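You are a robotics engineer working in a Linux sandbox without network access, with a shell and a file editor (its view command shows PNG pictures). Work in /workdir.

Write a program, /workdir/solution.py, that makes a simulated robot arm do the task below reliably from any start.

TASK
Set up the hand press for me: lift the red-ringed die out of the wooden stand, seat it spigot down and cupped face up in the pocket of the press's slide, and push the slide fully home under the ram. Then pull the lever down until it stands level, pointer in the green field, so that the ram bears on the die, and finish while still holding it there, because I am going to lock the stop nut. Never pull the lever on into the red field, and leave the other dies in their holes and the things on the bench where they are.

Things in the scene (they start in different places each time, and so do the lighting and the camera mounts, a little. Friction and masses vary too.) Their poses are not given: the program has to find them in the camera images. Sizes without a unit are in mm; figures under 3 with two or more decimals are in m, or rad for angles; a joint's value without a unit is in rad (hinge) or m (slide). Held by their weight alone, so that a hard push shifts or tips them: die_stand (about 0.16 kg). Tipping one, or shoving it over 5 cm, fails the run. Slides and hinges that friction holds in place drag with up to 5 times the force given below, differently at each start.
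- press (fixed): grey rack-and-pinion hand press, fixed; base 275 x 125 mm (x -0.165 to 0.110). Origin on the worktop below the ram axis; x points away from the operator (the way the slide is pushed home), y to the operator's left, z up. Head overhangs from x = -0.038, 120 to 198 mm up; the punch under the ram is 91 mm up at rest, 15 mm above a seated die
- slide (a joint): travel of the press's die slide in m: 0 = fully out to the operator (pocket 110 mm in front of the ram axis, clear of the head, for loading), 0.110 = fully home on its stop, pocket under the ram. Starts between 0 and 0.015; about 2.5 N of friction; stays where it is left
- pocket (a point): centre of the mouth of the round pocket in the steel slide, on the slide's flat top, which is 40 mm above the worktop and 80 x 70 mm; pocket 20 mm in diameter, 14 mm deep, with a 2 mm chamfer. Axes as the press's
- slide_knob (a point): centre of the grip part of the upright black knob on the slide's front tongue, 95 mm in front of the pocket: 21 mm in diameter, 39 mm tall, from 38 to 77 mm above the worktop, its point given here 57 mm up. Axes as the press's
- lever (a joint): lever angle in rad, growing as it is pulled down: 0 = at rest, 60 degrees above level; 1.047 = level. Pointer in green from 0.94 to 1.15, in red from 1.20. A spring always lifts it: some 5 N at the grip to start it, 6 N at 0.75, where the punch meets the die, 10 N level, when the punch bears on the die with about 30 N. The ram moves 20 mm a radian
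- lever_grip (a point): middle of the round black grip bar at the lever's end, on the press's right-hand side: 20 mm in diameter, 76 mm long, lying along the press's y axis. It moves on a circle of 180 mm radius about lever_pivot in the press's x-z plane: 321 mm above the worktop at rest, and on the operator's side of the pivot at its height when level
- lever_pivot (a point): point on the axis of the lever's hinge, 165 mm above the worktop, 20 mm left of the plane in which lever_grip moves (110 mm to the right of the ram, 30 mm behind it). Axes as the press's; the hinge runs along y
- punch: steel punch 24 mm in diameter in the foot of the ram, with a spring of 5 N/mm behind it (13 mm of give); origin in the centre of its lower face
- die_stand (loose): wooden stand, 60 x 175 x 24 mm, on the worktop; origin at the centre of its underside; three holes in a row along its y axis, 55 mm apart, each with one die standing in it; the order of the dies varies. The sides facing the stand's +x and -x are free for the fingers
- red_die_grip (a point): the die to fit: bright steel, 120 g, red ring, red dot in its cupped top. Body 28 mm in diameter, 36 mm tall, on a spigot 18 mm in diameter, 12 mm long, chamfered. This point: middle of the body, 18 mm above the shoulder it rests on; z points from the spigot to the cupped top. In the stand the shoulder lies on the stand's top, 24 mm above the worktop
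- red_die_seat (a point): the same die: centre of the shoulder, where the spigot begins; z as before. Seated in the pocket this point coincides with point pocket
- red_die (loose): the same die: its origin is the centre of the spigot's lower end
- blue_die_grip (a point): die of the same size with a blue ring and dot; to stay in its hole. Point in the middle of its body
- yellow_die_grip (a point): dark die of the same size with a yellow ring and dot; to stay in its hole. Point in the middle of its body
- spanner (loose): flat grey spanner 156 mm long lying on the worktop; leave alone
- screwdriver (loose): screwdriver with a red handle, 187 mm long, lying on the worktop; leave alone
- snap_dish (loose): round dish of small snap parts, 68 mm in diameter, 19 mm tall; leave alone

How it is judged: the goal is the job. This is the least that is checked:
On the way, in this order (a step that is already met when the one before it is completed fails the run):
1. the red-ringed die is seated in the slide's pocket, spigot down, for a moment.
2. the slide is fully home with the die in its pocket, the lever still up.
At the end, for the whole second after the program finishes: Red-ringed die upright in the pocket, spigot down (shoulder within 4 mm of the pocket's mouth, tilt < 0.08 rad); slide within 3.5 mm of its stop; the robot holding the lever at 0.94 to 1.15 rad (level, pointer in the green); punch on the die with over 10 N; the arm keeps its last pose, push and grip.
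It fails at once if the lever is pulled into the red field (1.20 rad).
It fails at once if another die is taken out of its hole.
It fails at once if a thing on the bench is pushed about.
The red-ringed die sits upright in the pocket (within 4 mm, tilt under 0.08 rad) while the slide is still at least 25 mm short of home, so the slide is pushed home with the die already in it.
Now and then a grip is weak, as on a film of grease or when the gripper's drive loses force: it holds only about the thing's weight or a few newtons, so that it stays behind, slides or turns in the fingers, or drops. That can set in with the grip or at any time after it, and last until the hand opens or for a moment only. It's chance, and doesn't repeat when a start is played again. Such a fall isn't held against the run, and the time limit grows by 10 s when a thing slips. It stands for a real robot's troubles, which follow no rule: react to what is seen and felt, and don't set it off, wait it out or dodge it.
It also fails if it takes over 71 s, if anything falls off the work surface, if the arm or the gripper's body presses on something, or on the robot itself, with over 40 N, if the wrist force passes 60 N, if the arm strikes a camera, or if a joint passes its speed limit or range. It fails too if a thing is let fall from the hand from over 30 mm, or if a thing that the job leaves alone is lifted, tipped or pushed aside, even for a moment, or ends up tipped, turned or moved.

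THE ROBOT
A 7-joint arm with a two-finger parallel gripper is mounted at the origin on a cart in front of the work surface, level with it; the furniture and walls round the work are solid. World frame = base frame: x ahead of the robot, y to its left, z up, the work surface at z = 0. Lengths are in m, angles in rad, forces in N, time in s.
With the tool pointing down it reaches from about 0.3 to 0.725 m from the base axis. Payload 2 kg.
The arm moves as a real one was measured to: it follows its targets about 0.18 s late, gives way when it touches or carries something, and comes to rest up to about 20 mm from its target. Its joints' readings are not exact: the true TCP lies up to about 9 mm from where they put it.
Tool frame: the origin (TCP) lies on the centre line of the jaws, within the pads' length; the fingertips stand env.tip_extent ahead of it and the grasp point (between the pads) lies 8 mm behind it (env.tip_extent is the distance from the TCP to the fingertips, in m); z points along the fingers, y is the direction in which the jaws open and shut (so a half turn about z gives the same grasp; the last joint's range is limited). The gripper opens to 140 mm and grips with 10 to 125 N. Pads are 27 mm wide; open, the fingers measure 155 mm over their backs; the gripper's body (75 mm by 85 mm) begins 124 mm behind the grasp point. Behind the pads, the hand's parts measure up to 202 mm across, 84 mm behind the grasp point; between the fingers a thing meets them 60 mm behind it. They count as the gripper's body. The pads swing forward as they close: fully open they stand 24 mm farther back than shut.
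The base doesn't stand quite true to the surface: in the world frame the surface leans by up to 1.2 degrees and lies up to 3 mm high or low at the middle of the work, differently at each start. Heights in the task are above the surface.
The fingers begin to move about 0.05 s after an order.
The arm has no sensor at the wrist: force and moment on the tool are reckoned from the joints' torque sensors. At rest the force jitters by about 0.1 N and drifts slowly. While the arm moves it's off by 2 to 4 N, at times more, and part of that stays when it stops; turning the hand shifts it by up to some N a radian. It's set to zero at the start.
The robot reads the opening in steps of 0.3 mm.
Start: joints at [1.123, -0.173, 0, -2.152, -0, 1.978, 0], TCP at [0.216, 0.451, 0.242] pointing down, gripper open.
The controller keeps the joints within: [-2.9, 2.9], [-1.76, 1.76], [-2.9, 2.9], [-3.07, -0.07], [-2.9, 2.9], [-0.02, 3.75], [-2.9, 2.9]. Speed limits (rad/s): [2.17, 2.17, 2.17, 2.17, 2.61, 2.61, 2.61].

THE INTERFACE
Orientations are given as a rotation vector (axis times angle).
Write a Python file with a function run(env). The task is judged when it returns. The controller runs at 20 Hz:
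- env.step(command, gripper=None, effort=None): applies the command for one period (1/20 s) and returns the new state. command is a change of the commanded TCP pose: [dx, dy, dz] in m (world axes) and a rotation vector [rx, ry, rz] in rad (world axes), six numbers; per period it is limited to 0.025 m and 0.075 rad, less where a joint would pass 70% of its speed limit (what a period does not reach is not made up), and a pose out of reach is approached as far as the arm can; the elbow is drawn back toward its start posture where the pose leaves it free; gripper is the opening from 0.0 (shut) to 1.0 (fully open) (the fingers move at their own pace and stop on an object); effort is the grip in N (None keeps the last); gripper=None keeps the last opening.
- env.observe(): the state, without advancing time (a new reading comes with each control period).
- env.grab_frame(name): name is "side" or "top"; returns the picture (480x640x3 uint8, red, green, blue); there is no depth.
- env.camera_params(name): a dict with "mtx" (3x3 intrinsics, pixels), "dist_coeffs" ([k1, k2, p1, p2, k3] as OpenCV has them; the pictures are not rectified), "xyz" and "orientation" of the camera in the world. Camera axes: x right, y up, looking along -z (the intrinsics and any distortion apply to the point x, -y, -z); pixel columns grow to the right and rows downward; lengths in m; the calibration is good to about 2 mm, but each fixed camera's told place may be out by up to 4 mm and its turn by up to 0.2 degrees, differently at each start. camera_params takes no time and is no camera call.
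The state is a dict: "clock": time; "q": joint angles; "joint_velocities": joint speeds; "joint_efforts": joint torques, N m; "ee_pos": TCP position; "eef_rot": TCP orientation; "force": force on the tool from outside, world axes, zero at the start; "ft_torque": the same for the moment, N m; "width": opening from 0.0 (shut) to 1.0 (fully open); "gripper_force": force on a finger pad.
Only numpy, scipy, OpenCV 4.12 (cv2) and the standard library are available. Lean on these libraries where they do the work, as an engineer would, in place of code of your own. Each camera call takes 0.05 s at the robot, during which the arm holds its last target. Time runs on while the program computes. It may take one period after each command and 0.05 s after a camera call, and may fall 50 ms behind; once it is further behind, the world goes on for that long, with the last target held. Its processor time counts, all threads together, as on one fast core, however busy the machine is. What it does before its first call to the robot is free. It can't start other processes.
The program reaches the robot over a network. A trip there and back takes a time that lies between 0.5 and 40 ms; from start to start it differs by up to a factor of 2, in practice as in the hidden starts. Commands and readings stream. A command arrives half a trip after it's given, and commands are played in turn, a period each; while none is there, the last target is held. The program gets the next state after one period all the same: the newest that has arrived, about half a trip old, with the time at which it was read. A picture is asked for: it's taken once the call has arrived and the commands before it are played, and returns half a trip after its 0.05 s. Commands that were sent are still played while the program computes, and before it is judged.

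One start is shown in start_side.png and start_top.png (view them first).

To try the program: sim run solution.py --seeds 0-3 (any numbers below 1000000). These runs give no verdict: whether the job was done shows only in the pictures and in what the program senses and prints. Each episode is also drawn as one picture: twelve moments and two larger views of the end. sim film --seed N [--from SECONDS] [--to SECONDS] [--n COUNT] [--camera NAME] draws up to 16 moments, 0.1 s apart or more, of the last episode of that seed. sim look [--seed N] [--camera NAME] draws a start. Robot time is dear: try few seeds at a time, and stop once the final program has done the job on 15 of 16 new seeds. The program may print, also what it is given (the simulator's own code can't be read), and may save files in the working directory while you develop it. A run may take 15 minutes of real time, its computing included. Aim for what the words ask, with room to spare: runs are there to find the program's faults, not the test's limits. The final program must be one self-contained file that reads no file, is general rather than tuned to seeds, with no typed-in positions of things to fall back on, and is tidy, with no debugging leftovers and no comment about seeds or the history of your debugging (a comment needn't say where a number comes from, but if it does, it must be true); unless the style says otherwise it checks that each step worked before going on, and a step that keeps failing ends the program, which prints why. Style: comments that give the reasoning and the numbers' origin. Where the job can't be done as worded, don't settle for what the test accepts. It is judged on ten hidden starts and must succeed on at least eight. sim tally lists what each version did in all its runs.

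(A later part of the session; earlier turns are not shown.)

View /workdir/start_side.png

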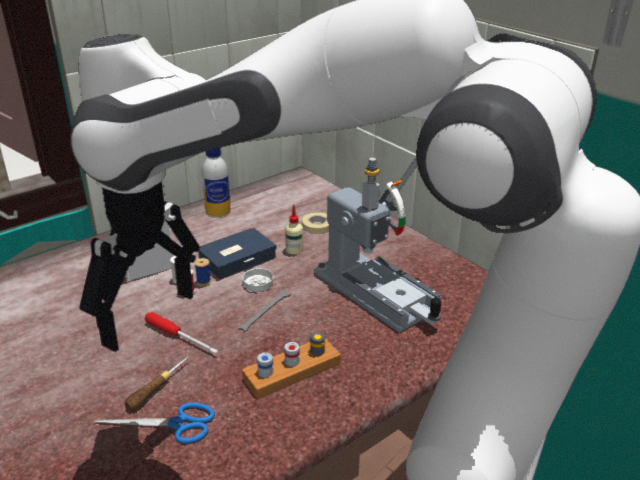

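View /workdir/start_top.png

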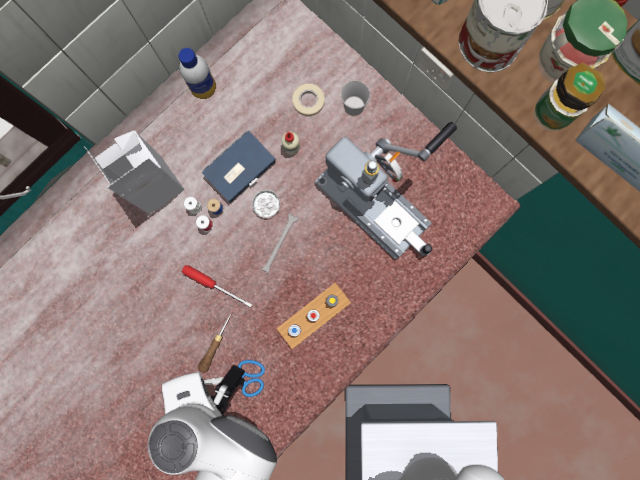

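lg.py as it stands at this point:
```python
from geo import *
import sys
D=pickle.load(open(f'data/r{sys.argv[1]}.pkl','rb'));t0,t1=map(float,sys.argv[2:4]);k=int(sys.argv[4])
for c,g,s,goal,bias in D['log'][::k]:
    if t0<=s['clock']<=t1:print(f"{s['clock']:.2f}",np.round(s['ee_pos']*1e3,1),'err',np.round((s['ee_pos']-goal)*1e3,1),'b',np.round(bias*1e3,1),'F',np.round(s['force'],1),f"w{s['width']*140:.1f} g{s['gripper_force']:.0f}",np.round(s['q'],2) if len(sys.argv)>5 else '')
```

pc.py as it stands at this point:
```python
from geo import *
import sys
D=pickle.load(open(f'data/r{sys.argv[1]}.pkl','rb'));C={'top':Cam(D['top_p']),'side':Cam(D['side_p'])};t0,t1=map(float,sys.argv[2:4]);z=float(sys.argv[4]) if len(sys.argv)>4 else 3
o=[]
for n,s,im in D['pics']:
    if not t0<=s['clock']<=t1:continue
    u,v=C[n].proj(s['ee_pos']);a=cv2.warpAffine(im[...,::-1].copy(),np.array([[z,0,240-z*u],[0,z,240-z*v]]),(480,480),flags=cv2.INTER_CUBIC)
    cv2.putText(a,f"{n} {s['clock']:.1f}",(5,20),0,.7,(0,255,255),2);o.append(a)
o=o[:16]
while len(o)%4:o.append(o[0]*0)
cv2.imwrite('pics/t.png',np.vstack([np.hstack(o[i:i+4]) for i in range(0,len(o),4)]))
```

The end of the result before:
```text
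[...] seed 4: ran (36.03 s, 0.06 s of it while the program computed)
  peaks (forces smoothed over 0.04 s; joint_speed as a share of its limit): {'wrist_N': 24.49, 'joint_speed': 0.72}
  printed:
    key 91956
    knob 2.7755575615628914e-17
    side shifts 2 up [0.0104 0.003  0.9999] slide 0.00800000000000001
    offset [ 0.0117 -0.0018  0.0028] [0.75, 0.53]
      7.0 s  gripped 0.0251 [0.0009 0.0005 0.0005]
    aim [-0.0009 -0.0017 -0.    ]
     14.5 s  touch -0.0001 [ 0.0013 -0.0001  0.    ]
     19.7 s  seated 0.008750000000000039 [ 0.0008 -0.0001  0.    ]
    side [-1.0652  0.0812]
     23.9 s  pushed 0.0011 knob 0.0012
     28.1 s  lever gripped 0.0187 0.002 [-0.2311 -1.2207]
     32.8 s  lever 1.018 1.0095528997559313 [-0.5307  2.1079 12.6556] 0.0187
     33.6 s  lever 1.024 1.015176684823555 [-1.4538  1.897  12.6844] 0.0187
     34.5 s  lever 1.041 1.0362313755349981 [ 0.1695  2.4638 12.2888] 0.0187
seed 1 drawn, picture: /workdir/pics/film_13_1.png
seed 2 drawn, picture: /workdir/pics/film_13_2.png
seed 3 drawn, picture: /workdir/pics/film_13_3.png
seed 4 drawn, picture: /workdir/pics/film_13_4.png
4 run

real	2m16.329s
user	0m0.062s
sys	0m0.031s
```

```bash
cd /workdir; python3 lg.py 98249 2.5 17.5 3;echo; python3 lg.py 98249 22 35.5 6; python3 pc.py 98249 12 40 4
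```

View /workdir/pics/t.png

```text
2.60 [314.7 370.3 142.3] err [-13.6   6.5  10.3] b [ 2.3 -2.   2.2] F [ 0.7 -0.8 -0.5] w59.9 g0 
2.75 [322.8 362.3 133.5] err [-13.7   4.8   9.4] b [ 2.5 -1.8  2.3] F [ 0.1 -2.1 -1.2] w59.9 g0 
2.90 [330.6 356.1 125.6] err [-13.4   4.4   8.7] b [ 2.7 -1.4  2.5] F [ 0.2 -2.7 -1. ] w59.9 g0 
3.05 [338.4 352.4 118.5] err [-12.4   5.9   8.1] b [ 3.1 -1.1  2.6] F [-1.  -2.   0.1] w59.9 g0 
3.20 [345.6 348.3 111.7] err [-11.    6.3   6.9] b [ 3.4 -1.1  2.6] F [ 0.3 -1.9 -0.4] w59.9 g0 
3.35 [352.4 343.2 105.7] err [-9.   4.9  5.5] b [ 3.8 -1.1  2.7] F [-0.8 -1.8 -2. ] w59.9 g0 
3.50 [358.1 339.  100.5] err [-7.   3.6  3.9] b [ 4.1 -1.   2.9] F [ 0.1 -3.7 -1.4] w59.9 g0 
3.65 [362.7 336.   96.4] err [-5.   2.6  2.3] b [ 4.3 -1.   3.1] F [-1.9 -3.3 -0.2] w59.9 g0 
3.80 [366.1 334.2  93.3] err [-3.   1.8  0.5] b [ 4.5 -0.9  3.3] F [-1.  -1.9 -1.1] w59.9 g0 
3.95 [368.1 332.9  91.5] err [-1.3  0.8 -1. ] b [ 4.7 -1.   3.6] F [-0.6 -0.9 -1.2] w59.9 g0 
4.27 [369.6 331.5  91.6] err [-0.6 -1.2  0.7] b [ 4.8 -1.   3.9] F [-1.2 -1.9 -0.3] w59.9 g0 
4.42 [370.  331.3  91.3] err [-3.3 -3.5  6.9] b [ 4.7 -0.8  4.1] F [-2.4 -2.3  0.3] w59.9 g0 
4.57 [371.3 330.8  88.2] err [-4.5 -5.7  9.1] b [ 4.7 -0.6  4.2] F [-1.5 -2.7 -0.6] w59.9 g0 
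4.72 [373.8 332.2  82. ] err [-2.2 -4.5  4.7] b [ 4.9 -0.   3.9] F [-1.9 -2.  -0.4] w59.9 g0 
4.87 [376.3 333.7  76.7] err [ 0.1 -3.   6.1] b [5.1 0.7 3.7] F [-0.4 -1.8 -0. ] w59.9 g0 
5.02 [376.9 335.   72.2] err [ 0.6 -1.8 11.8] b [5.  1.2 4.1] F [-0.5 -3.1 -1.3] w59.9 g0 
5.17 [376.8 337.1  65.9] err [ 0.3  0.3 16.2] b [4.9 1.3 4.1] F [-0.5 -1.6 -2.1] w59.9 g0 
5.32 [377.5 337.5  55.8] err [ 0.9  0.7 14.1] b [4.8 1.2 3.8] F [ 0.1 -3.   0.8] w59.9 g0 
5.47 [378.4 336.2  44.3] err [ 1.7 -0.7  5.7] b [4.7 1.2 3.6] F [-0.4 -2.7 -0.4] w59.9 g0 
5.62 [378.  335.9  37.4] err [ 1.3 -1.  -1.2] b [4.4 1.4 3.6] F [ 0.5 -2.8 -2.4] w59.9 g0 
5.77 [377.6 336.7  37.5] err [ 0.9 -0.1 -1.1] b [4.1 1.5 3.9] F [ 0.7 -3.2 -0.1] w59.9 g0 
5.92 [376.4 338.2  37.7] err [-0.3  1.4 -1. ] b [4.  1.4 4.1] F [-0.8 -2.8 -2.5] w59.9 g0 
6.07 [376.7 338.1  38. ] err [ 0.   1.3 -0.7] b [4.1 1.1 4.3] F [-0.3 -2.  -1.2] w59.9 g0 
6.22 [378.5 336.6  38.6] err [ 1.8 -0.2 -0.1] b [3.9 1.  4.4] F [-0.9 -2.4 -0.7] w59.9 g0 
6.37 [379.1 336.3  38.8] err [ 2.4 -0.6  0.2] b [3.5 1.  4.4] F [-0.2 -2.5 -0.2] w59.9 g0 
6.52 [378.3 337.2  38.9] err [1.5 0.4 0.2] b [3.  1.1 4.4] F [-0.6 -2.2 -0.1] w59.9 g0 
6.67 [377.7 337.9  38.9] err [1.  1.1 0.3] b [2.8 1.  4.3] F [-0.3 -1.5  0.9] w59.9 g0 
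6.82 [378.4 337.6  39. ] err [1.7 0.7 0.3] b [2.8 1.  4.3] F [-1.1 -2.1 -0. ] w33.6 g0 
6.97 [378.8 337.3  39.8] err [2.1 0.5 1.2] b [2.8 1.  4.3] F [-1.6 -1.8 -2.7] w25.1 g59 
7.12 [378.3 336.6  39.3] err [-0.4 -0.7 -3.2] b [2.9 1.1 4.4] F [-1.4 -3.4 -0.5] w25.1 g59 
7.27 [379.3 336.6  39.9] err [  0.7  -0.7 -10.2] b [2.9 1.3 4.5] F [-1.7 -3.5 -2.4] w25.1 g59 
7.42 [380.  338.   43.2] err [  1.6   0.7 -18.2] b [2.8 1.3 4.8] F [-1.9 -2.9 -3.7] w25.1 g59 
7.57 [380.4 338.1  52.6] err [  2.2   0.9 -22.2] b [2.6 1.2 5.3] F [ 0.5 -3.9 -3.2] w25.1 g59 
7.72 [381.3 338.6  67.7] err [  3.4   1.4 -20.5] b [2.4 1.1 5.7] F [-0.3 -2.4 -3. ] w25.1 g59 
7.87 [381.2 338.3  83.5] err [  3.5   1.2 -16.1] b [2.1 1.  5.9] F [ 0.2 -2.2 -2.7] w25.1 g59 
8.02 [380.5 337.6  96.6] err [  2.9   0.5 -10.5] b [1.8 0.9 5.9] F [-0.4 -3.3 -1.5] w25.1 g59 
8.17 [380.5 337.4 106. ] err [ 2.9  0.3 -3.8] b [1.4 0.9 5.8] F [-0.4 -3.6 -3.8] w25.1 g59 
8.32 [380.5 337.5 110.1] err [1.7 2.5 0.2] b [0.9 0.8 5.7] F [-0.6 -3.5 -2.5] w25.1 g59 
8.47 [380.4 337.1 109.9] err [-2.2  8.3 -0. ] b [0.3 0.7 5.6] F [-1.1 -2.5 -3.2] w26.9 g22 
8.62 [380.5 334.  108.6] err [-8.4 15.3 -1.5] b [0.  0.5 5.6] F [-0.9 -1.4 -2.9] w26.9 g22 
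8.77 [385.8 327.2 107.8] err [-11.6  22.3  -2.3] b [0.2 0.1 5.8] F [-0.6 -2.  -3. ] w26.9 g22 
8.92 [396.2 314.2 108.3] err [-11.7  26.4  -2.1] b [ 0.2 -0.3  6. ] F [-1.4 -1.2 -2.9] w26.9 g22 
9.07 [408.  296.8 109.1] err [-12.1  28.9  -1.5] b [ 0.  -0.5  6.1] F [-0.4 -1.5 -2.8] w26.9 g22 
9.22 [420.  277.1 109.6] err [-13.8  31.3  -1.2] b [-0.2 -0.7  6.2] F [-1.2 -2.2 -1.4] w26.9 g22 
9.37 [432.9 255.1 109.9] err [-15.5  33.2  -1.2] b [-0.3 -0.7  6.2] F [-0.7 -3.2 -3.4] w26.9 g22 
9.52 [447.  230.7 110.1] err [-16.8  33.7  -1.3] b [-0.5 -0.8  6.2] F [-0.9 -1.6 -1.9] w26.9 g22 
9.67 [461.3 204.7 110.4] err [-17.9  32.9  -1.2] b [-0.6 -0.8  6.3] F [-0.3 -2.2 -2.4] w26.9 g22 
9.82 [476.5 177.7 111.4] err [-18.1  30.8  -0.5] b [-0.6 -0.8  6.3] F [-0.2 -1.7 -2.5] w26.9 g22 
9.97 [490.8 150.  112.2] err [-18.4  27.    0. ] b [-0.7 -0.7  6.3] F [-1.2 -3.  -2.4] w26.9 g22 
10.12 [502.9 126.3 112.7] err [-20.   25.4   0.3] b [-0.7 -0.5  6.3] F [-0.8 -2.6 -1.5] w26.9 g22 
10.27 [511.2 109.3 109.6] err [-23.9  28.4  -3. ] b [-0.6 -0.4  6.3] F [-0.1 -2.1 -3.2] w26.9 g22 
10.42 [523.5  91.6 108.9] err [-22.1  27.7  -3.9] b [-0.3 -0.5  6.4] F [-2.2 -1.  -2.7] w26.9 g22 
10.57 [538.3  70.1 112.8] err [-15.8  20.   -0.1] b [ 0.  -0.7  6.5] F [-1.  -1.2 -2.8] w26.9 g22 
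10.72 [547.4  50.9 116.3] err [-12.9  10.9   3.2] b [ 0.3 -0.6  6.4] F [ 1.  -1.2 -2.5] w26.9 g22 
10.87 [553.4  39.7 117. ] err [-10.8   5.9   3.8] b [ 0.7 -0.3  6.1] F [ 1.1 -2.6 -1.3] w26.9 g22 
11.02 [557.2  34.7 115.1] err [-8.3  3.   2. ] b [1.5 0.  5.6] F [ 0.9 -2.1 -2.9] w26.9 g22 
11.17 [559.8  35.5 114.4] err [-5.7  3.8  6. ] b [ 2.6 -0.1  5.3] F [-0.4 -1.5 -2.2] w26.9 g22 
11.32 [559.8  38.  112. ] err [-5.9  6.3 13.1] b [ 3.6 -1.   5.1] F [-0.1 -1.8 -3. ] w26.9 g22 
11.47 [559.7  38.9 104.6] err [-6.1  7.2 10.4] b [ 4.4 -1.9  4.9] F [-0.2 -1.3 -3.4] w26.9 g22 
11.62 [560.7  38.3  97.6] err [-5.   6.6  3.5] b [ 5.3 -3.   4.5] F [ 0.  -1.2 -2.3] w26.9 g22 
11.77 [561.5  37.5  95.3] err [-4.3  5.7  1.1] b [ 6.3 -4.3  4. ] F [-0.8 -1.8 -2.1] w26.9 g22 
11.92 [561.8  36.   94.5] err [-4.   4.3  0.3] b [ 7.2 -5.4  3.8] F [ 0.1 -0.3 -3.3] w26.9 g22 
12.07 [563.   34.4  94.9] err [-2.7  2.7  0.7] b [ 7.9 -6.2  3.7] F [-0.6 -1.5 -2.7] w26.9 g22 
12.22 [564.2  32.5  95.2] err [-1.6  0.7  1.1] b [ 8.4 -6.7  3.5] F [-0.7 -0.6 -2.8] w26.9 g22 
12.37 [564.5  30.7  94.9] err [-1.3 -1.   0.7] b [ 8.7 -6.7  3.3] F [-0.5 -1.7 -2.3] w26.9 g22 
12.52 [564.6  31.9  94.7] err [-1.2  0.2  0.5] b [ 9.  -6.5  3.2] F [-0.9 -0.6 -3. ] w26.9 g22 
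12.75 [564.6  33.7  94.5] err [-0.4  2.9  3.3] b [ 9.2 -6.8  3.1] F [-0.6 -1.7 -3.2] w26.9 g22 
12.90 [564.6  31.7  93.1] err [1.2 2.8 8. ] b [ 9.5 -7.1  3.1] F [-0.7 -0.2 -3.1] w26.9 g22 
13.05 [564.4  27.2  89.1] err [ 1.7 -0.8  6.9] b [ 9.5 -7.   2.9] F [-0.4 -0.1 -2.6] w26.9 g22 
13.20 [562.9  26.   84.4] err [ 0.3 -2.1  2.3] b [ 9.4 -6.5  2.5] F [ 0.4 -1.3 -2.2] w26.9 g22 
13.35 [562.4  26.9  82.9] err [-0.2 -1.1  0.8] b [ 9.4 -6.2  2.2] F [-0.3 -0.9 -3.2] w26.9 g22 
13.50 [562.5  26.3  82.7] err [-0.2 -1.8  4.2] b [ 9.5 -5.9  2.2] F [ 0.2 -0.8 -2.1] w26.9 g22 
13.65 [563.   25.3  81.2] err [ 0.3 -2.8  6.5] b [ 9.5 -5.5  2.2] F [ 1.1 -0.2 -2. ] w26.9 g22 
13.80 [563.1  25.6  78.1] err [ 0.2 -2.5  7.2] b [ 9.4 -5.   2.2] F [-0.8 -0.6 -0.3] w26.9 g22 
13.95 [562.7  26.4  74.4] err [-0.2 -1.6  7.3] b [ 9.3 -4.6  2.2] F [-0.  -0.4 -1.5] w26.9 g22 
14.10 [562.8  27.2  70.9] err [-0.1 -0.8  7.5] b [ 9.4 -4.3  2.2] F [-0.1 -0.5 -2.1] w26.9 g22 
14.25 [563.1  27.7  67.4] err [ 0.1 -0.4  7.7] b [ 9.3 -4.2  2.2] F [-0.1 -1.  -2.2] w26.9 g22 
14.40 [563.3  28.   63.9] err [ 0.2 -0.1  8. ] b [ 9.3 -4.2  2.2] F [ 0.3 -2.4 -2.3] w26.9 g22 
14.55 [563.2  28.   60.1] err [ 0.1 -0.1  7.9] b [ 9.2 -4.1  2.2] F [-1.6 -0.7 -2.4] w26.9 g22 
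14.70 [563.1  28.1  56.3] err [-0.1 -0.1  7.9] b [ 9.2 -4.1  2.2] F [-1.1  0.2 -2.2] w26.9 g22 
14.85 [564.4  28.4  53.6] err [1.1 0.3 9. ] b [ 9.1 -4.1  2.2] F [-1.3 -1.9  2.1] w26.9 g22 
15.00 [565.6  29.7  53.3] err [ 0.6  0.8 -0.1] b [ 9.4 -6.2  2.2] F [-11.9  -2.4  17.5] w25.1 g61 
15.15 [565.7  29.9  53.7] err [0.7 1.  0.3] b [ 9.4 -6.2  2.2] F [-0.4 -2.1 -2.2] w25.1 g59 
15.38 [565.2  28.8  53.7] err [ 0.1 -0.1  0.4] b [ 9.4 -6.2  2.2] F [ 0.1 -1.3 -0.4] w39.1 g0 
15.53 [565.2  27.4  53.7] err [ 0.2 -1.6  0.4] b [ 9.4 -6.2  2.2] F [ 0.5 -1.8 -2.2] w49.9 g0 
15.68 [565.3  27.7  53.9] err [ 1.4 -0.3 -3.2] b [ 9.4 -6.   2.2] F [ 1.3 -0.7 -0.9] w49.9 g0 
15.83 [566.4  27.7  57.2] err [  7.5   3.5 -16.4] b [ 9.3 -5.7  2. ] F [ 0.2 -2.  -1.4] w49.9 g0 
15.98 [565.3  27.8  69.7] err [ 12.7   8.4 -24.7] b [ 9.1 -5.7  1.7] F [-0.1 -1.7 -2.3] w49.9 g0 
16.13 [560.8  22.2  89.2] err [ 12.1   5.7 -17.9] b [ 8.8 -5.8  1.6] F [-0.2 -2.1 -2.2] w49.9 g0 
16.28 [556.   13.6 105.9] err [ 7.9 -2.4 -2.1] b [ 8.4 -5.8  1.5] F [ 0.5 -2.4  0.2] w49.9 g0 
16.43 [553.6  14.5 112.5] err [ 6.9 -0.4  4.6] b [ 7.3 -5.1  1. ] F [ 0.1 -1.9 -0.9] w49.9 g0 
16.58 [550.1  20.4 111.8] err [5.9 7.6 4. ] b [ 6.3 -5.3  0.1] F [-0.4  0.2 -2.4] w49.9 g0 
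16.73 [546.4  20.  109.7] err [ 5.9 10.1  2. ] b [ 5.9 -6.5 -0.6] F [-0.4 -1.4 -1.4] w49.9 g0 
16.88 [543.2  14.2 108.7] err [7.4 8.  1.2] b [ 5.7 -7.5 -0.8] F [ 0.2 -1.  -0.9] w49.9 g0 
17.03 [539.5   8.  108.6] err [9.3 6.3 1.3] b [ 5.4 -7.9 -1. ] F [ 0.5 -0.6 -1.1] w49.9 g0 
17.18 [534.3   3.1 108.7] err [10.4  6.3  1.7] b [ 5.1 -7.9 -1.2] F [ 0.3 -0.5 -1.1] w49.9 g0 
17.33 [527.3  -2.8 108.4] err [10.3  5.9  1.7] b [ 4.8 -7.8 -1.4] F [ 0.6 -1.4 -1. ] w49.9 g0 
17.48 [520.7  -8.4 108.1] err [11.   6.1  1.7] b [ 4.7 -7.6 -1.6] F [ 0.3 -1.3 -1.1] w49.9 g0 

22.00 [523.3  -1.8  57.2] err [-21.1 -15.    2.4] b [ 7.9 -7.1  0. ] F [-8.6 -6.5  4.6] w-0.0 g4 
22.30 [540.   11.4  57.8] err [-19.3 -13.6   2.6] b [ 8.2 -7.4 -0.7] F [-7.9 -5.5  6.9] w-0.0 g4 
22.60 [553.1  21.5  57.4] err [-13.2  -9.1   2.1] b [ 8.4 -7.7 -1.6] F [-9.  -7.1  5.7] w-0.0 g4 
22.90 [556.7  24.   56.8] err [-16.6 -12.3   1.4] b [ 8.6 -7.9 -2.3] F [-12.9  -7.7   8.9] w-0.0 g7 
23.20 [557.   24.2  56.8] err [-23.3 -17.7   1.2] b [ 8.8 -8.1 -2.9] F [-16.3  -9.9  12. ] w-0.0 g9 
23.50 [557.3  24.3  56.8] err [ 0. -0. -0.] b [ 6.9 -5.9  2.8] F [-21.1 -12.8  14.4] w-0.0 g12 
23.80 [556.3  23.1  56.3] err [ 1.4  0.6 -1.6] b [ 7.1 -5.7  2.8] F [-3.1 -3.2 -0.9] w-0.0 g1 
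24.10 [555.3  16.2  58.9] err [ 27.6  15.4 -12.3] b [ 7.1 -5.3  3.1] F [ 0.7 -1.2 -2.9] w-0.0 g0 
24.40 [527.3  -9.8  74.1] err [ 26.9  11.1 -10.4] b [ 6.1 -5.2  3.4] F [ 0.2 -2.9 -2.4] w-0.0 g0 
24.78 [499.5 -23.7  90. ] err [-2.1  0.2 -2.9] b [ 5.2 -4.5  2.7] F [-1.7 -3.8 -2.5] w26.6 g0 
25.08 [505.8 -22.7  97.4] err [-13.    6.7 -31.9] b [ 5.1 -4.6  2.1] F [-1.6 -2.1 -3.1] w65.1 g0 
25.38 [529.7 -30.1 142.5] err [-16.9   8.3 -45.7] b [ 5.  -4.8  2.6] F [-2.7 -1.4 -2.5] w65.1 g0 
25.68 [558.4 -39.3 209.3] err [-20.3   9.5 -47. ] b [ 4.9 -4.9  2.7] F [-0.4 -3.6 -2.5] w65.1 g0 
25.98 [589.5 -49.5 277.2] err [-18.2   8.8 -40.5] b [ 4.9 -5.   2.8] F [-1.3 -3.5 -3.3] w65.1 g0 
26.28 [614.4 -59.  334.1] err [-12.6   5.5 -24.5] b [ 4.9 -5.1  2.8] F [ 0.1 -2.2 -1.9] w65.1 g0 
26.58 [628.4 -64.8 365.7] err [-4.3  1.4 -3.9] b [ 5.2 -5.4  2.8] F [-0.9 -2.4 -0.9] w65.1 g0 
26.88 [633.3 -64.8 364.8] err [-10.4  -4.1   9.1] b [ 5.5 -5.6  3.2] F [-0.2 -4.  -0. ] w65.1 g0 
27.18 [645.9 -57.4 348.4] err [-18.8  -7.   18.9] b [ 6.1 -5.6  3.5] F [-1. -4. -2.] w65.1 g0 
27.48 [668.3 -45.6 319.1] err [-13.8  -3.8  11.4] b [ 6.6 -5.7  3.5] F [-0.5 -2.2 -1.3] w65.1 g0 
27.78 [683.6 -40.1 299.8] err [-2.5 -0.3 -2.9] b [ 7.1 -5.9  4.2] F [-1.9 -3.6 -2.2] w65.1 g0 
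28.08 [686.  -40.2 300.2] err [-0.1 -0.3 -2.5] b [ 7.5 -5.9  5.7] F [-2.1 -3.4 -1.9] w65.1 g0 
28.38 [686.4 -39.5 301.2] err [ 0.3  0.4 -1.5] b [ 7.5 -5.8  6.6] F [-0.5 -2.9 -2.4] w65.1 g0 
28.77 [687.  -38.9 303.4] err [1.  0.9 0.7] b [ 7.5 -5.8  6.6] F [  9.9   0.9 -10. ] w18.7 g40 
29.07 [688.1 -38.4 304. ] err [1.2 1.7 3.6] b [ 6.9 -6.3  6.2] F [-1.  -1.3 -0.3] w18.7 g40 
29.37 [688.2 -38.3 304. ] err [8.1 4.  4.8] b [ 6.9 -6.7  4.8] F [-4.8 -1.   2.6] w18.7 g40 
29.67 [684.9 -40.7 301.4] err [9.6 7.3 9.7] b [ 5.  -7.5  3.6] F [1.9 0.4 2.2] w18.7 g40 
29.97 [680.  -44.7 297.3] err [13.5 10.9 14.8] b [ 2.5 -8.9  1.8] F [4.5 1.3 0.5] w18.7 g40 
30.27 [673.2 -50.3 290.8] err [16.  13.4 21.4] b [ -0.1 -10.9  -1. ] F [4.9 1.2 2.2] w18.7 g40 
30.57 [661.1 -60.1 277.6] err [15.  11.5 23.2] b [ -2.4 -12.9  -4.2] F [3.2 1.8 3.8] w18.7 g39 
30.87 [649.2 -69.7 260.8] err [13.8  9.2 23.3] b [ -4.  -14.2  -7.2] F [2.3 1.2 5.5] w18.7 g39 
31.17 [639.3 -77.8 242.6] err [ 8.4  8.  25.6] b [ -5.5 -15.2  -9.8] F [ 2.1 -0.4  5.8] w18.7 g39 
31.47 [631.5 -83.6 224.2] err [ 6.8  6.2 25.9] b [ -6.3 -16.1 -12.8] F [0.9 2.4 5.6] w18.7 g39 
31.77 [625.6 -88.6 204.1] err [ 4.5  4.4 22.7] b [ -6.9 -16.8 -15.9] F [ 0.4 -0.6  7.2] w18.7 g39 
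32.07 [622.7 -90.4 190.1] err [ 3.5  2.3 23.7] b [ -7.7 -17.5 -19.5] F [-2.3  0.   8.1] w18.7 g39 
32.37 [620.6 -92.4 175.5] err [ 4.4  1.8 17.7] b [ -8.4 -18.  -23.5] F [-3.2 -0.7  9.5] w18.7 g39 
32.67 [620.  -92.5 167.7] err [ 3.8  1.9 15.7] b [ -9.8 -18.7 -28.1] F [-4.1 -0.2 11.5] w18.7 g39 
32.97 [619.5 -92.9 162.9] err [ 1.5  3.4 12.2] b [-11.1 -19.4 -32.4] F [-0.4  0.3 12.3] w18.7 g39 
33.27 [619.3 -93.1 159.6] err [1.6 1.7 9.4] b [-12.  -20.4 -36.3] F [-0.9  1.  12.3] w18.7 g39 
33.57 [619.1 -93.3 156.9] err [1.8 2.8 6. ] b [-12.5 -21.2 -39.3] F [-1.9 -0.6 11.6] w18.7 g40 
33.95 [619.  -93.5 155.7] err [2.2 1.5 5. ] b [-13.1 -22.3 -41.6] F [-0.4  0.6 11.1] w18.7 g40 
34.25 [618.9 -93.6 154.3] err [1.5 1.2 4.1] b [-13.9 -22.9 -43.4] F [ 1.2  1.4 11.2] w18.7 g40 
34.63 [618.8 -93.7 151.9] err [0.7 1.1 1.8] b [-14.4 -23.4 -44.8] F [ 2.2  0.6 10.5] w18.7 g40 
34.93 [618.8 -93.8 151.5] err [1.3 1.1 1.1] b [-14.6 -23.8 -45.5] F [ 2.   1.  10.8] w18.7 g40 
35.23 [618.7 -93.8 151.4] err [1.1 1.1 1.1] b [-14.9 -24.3 -46.1] F [ 1.6  0.9 10.9] w18.7 g40
```

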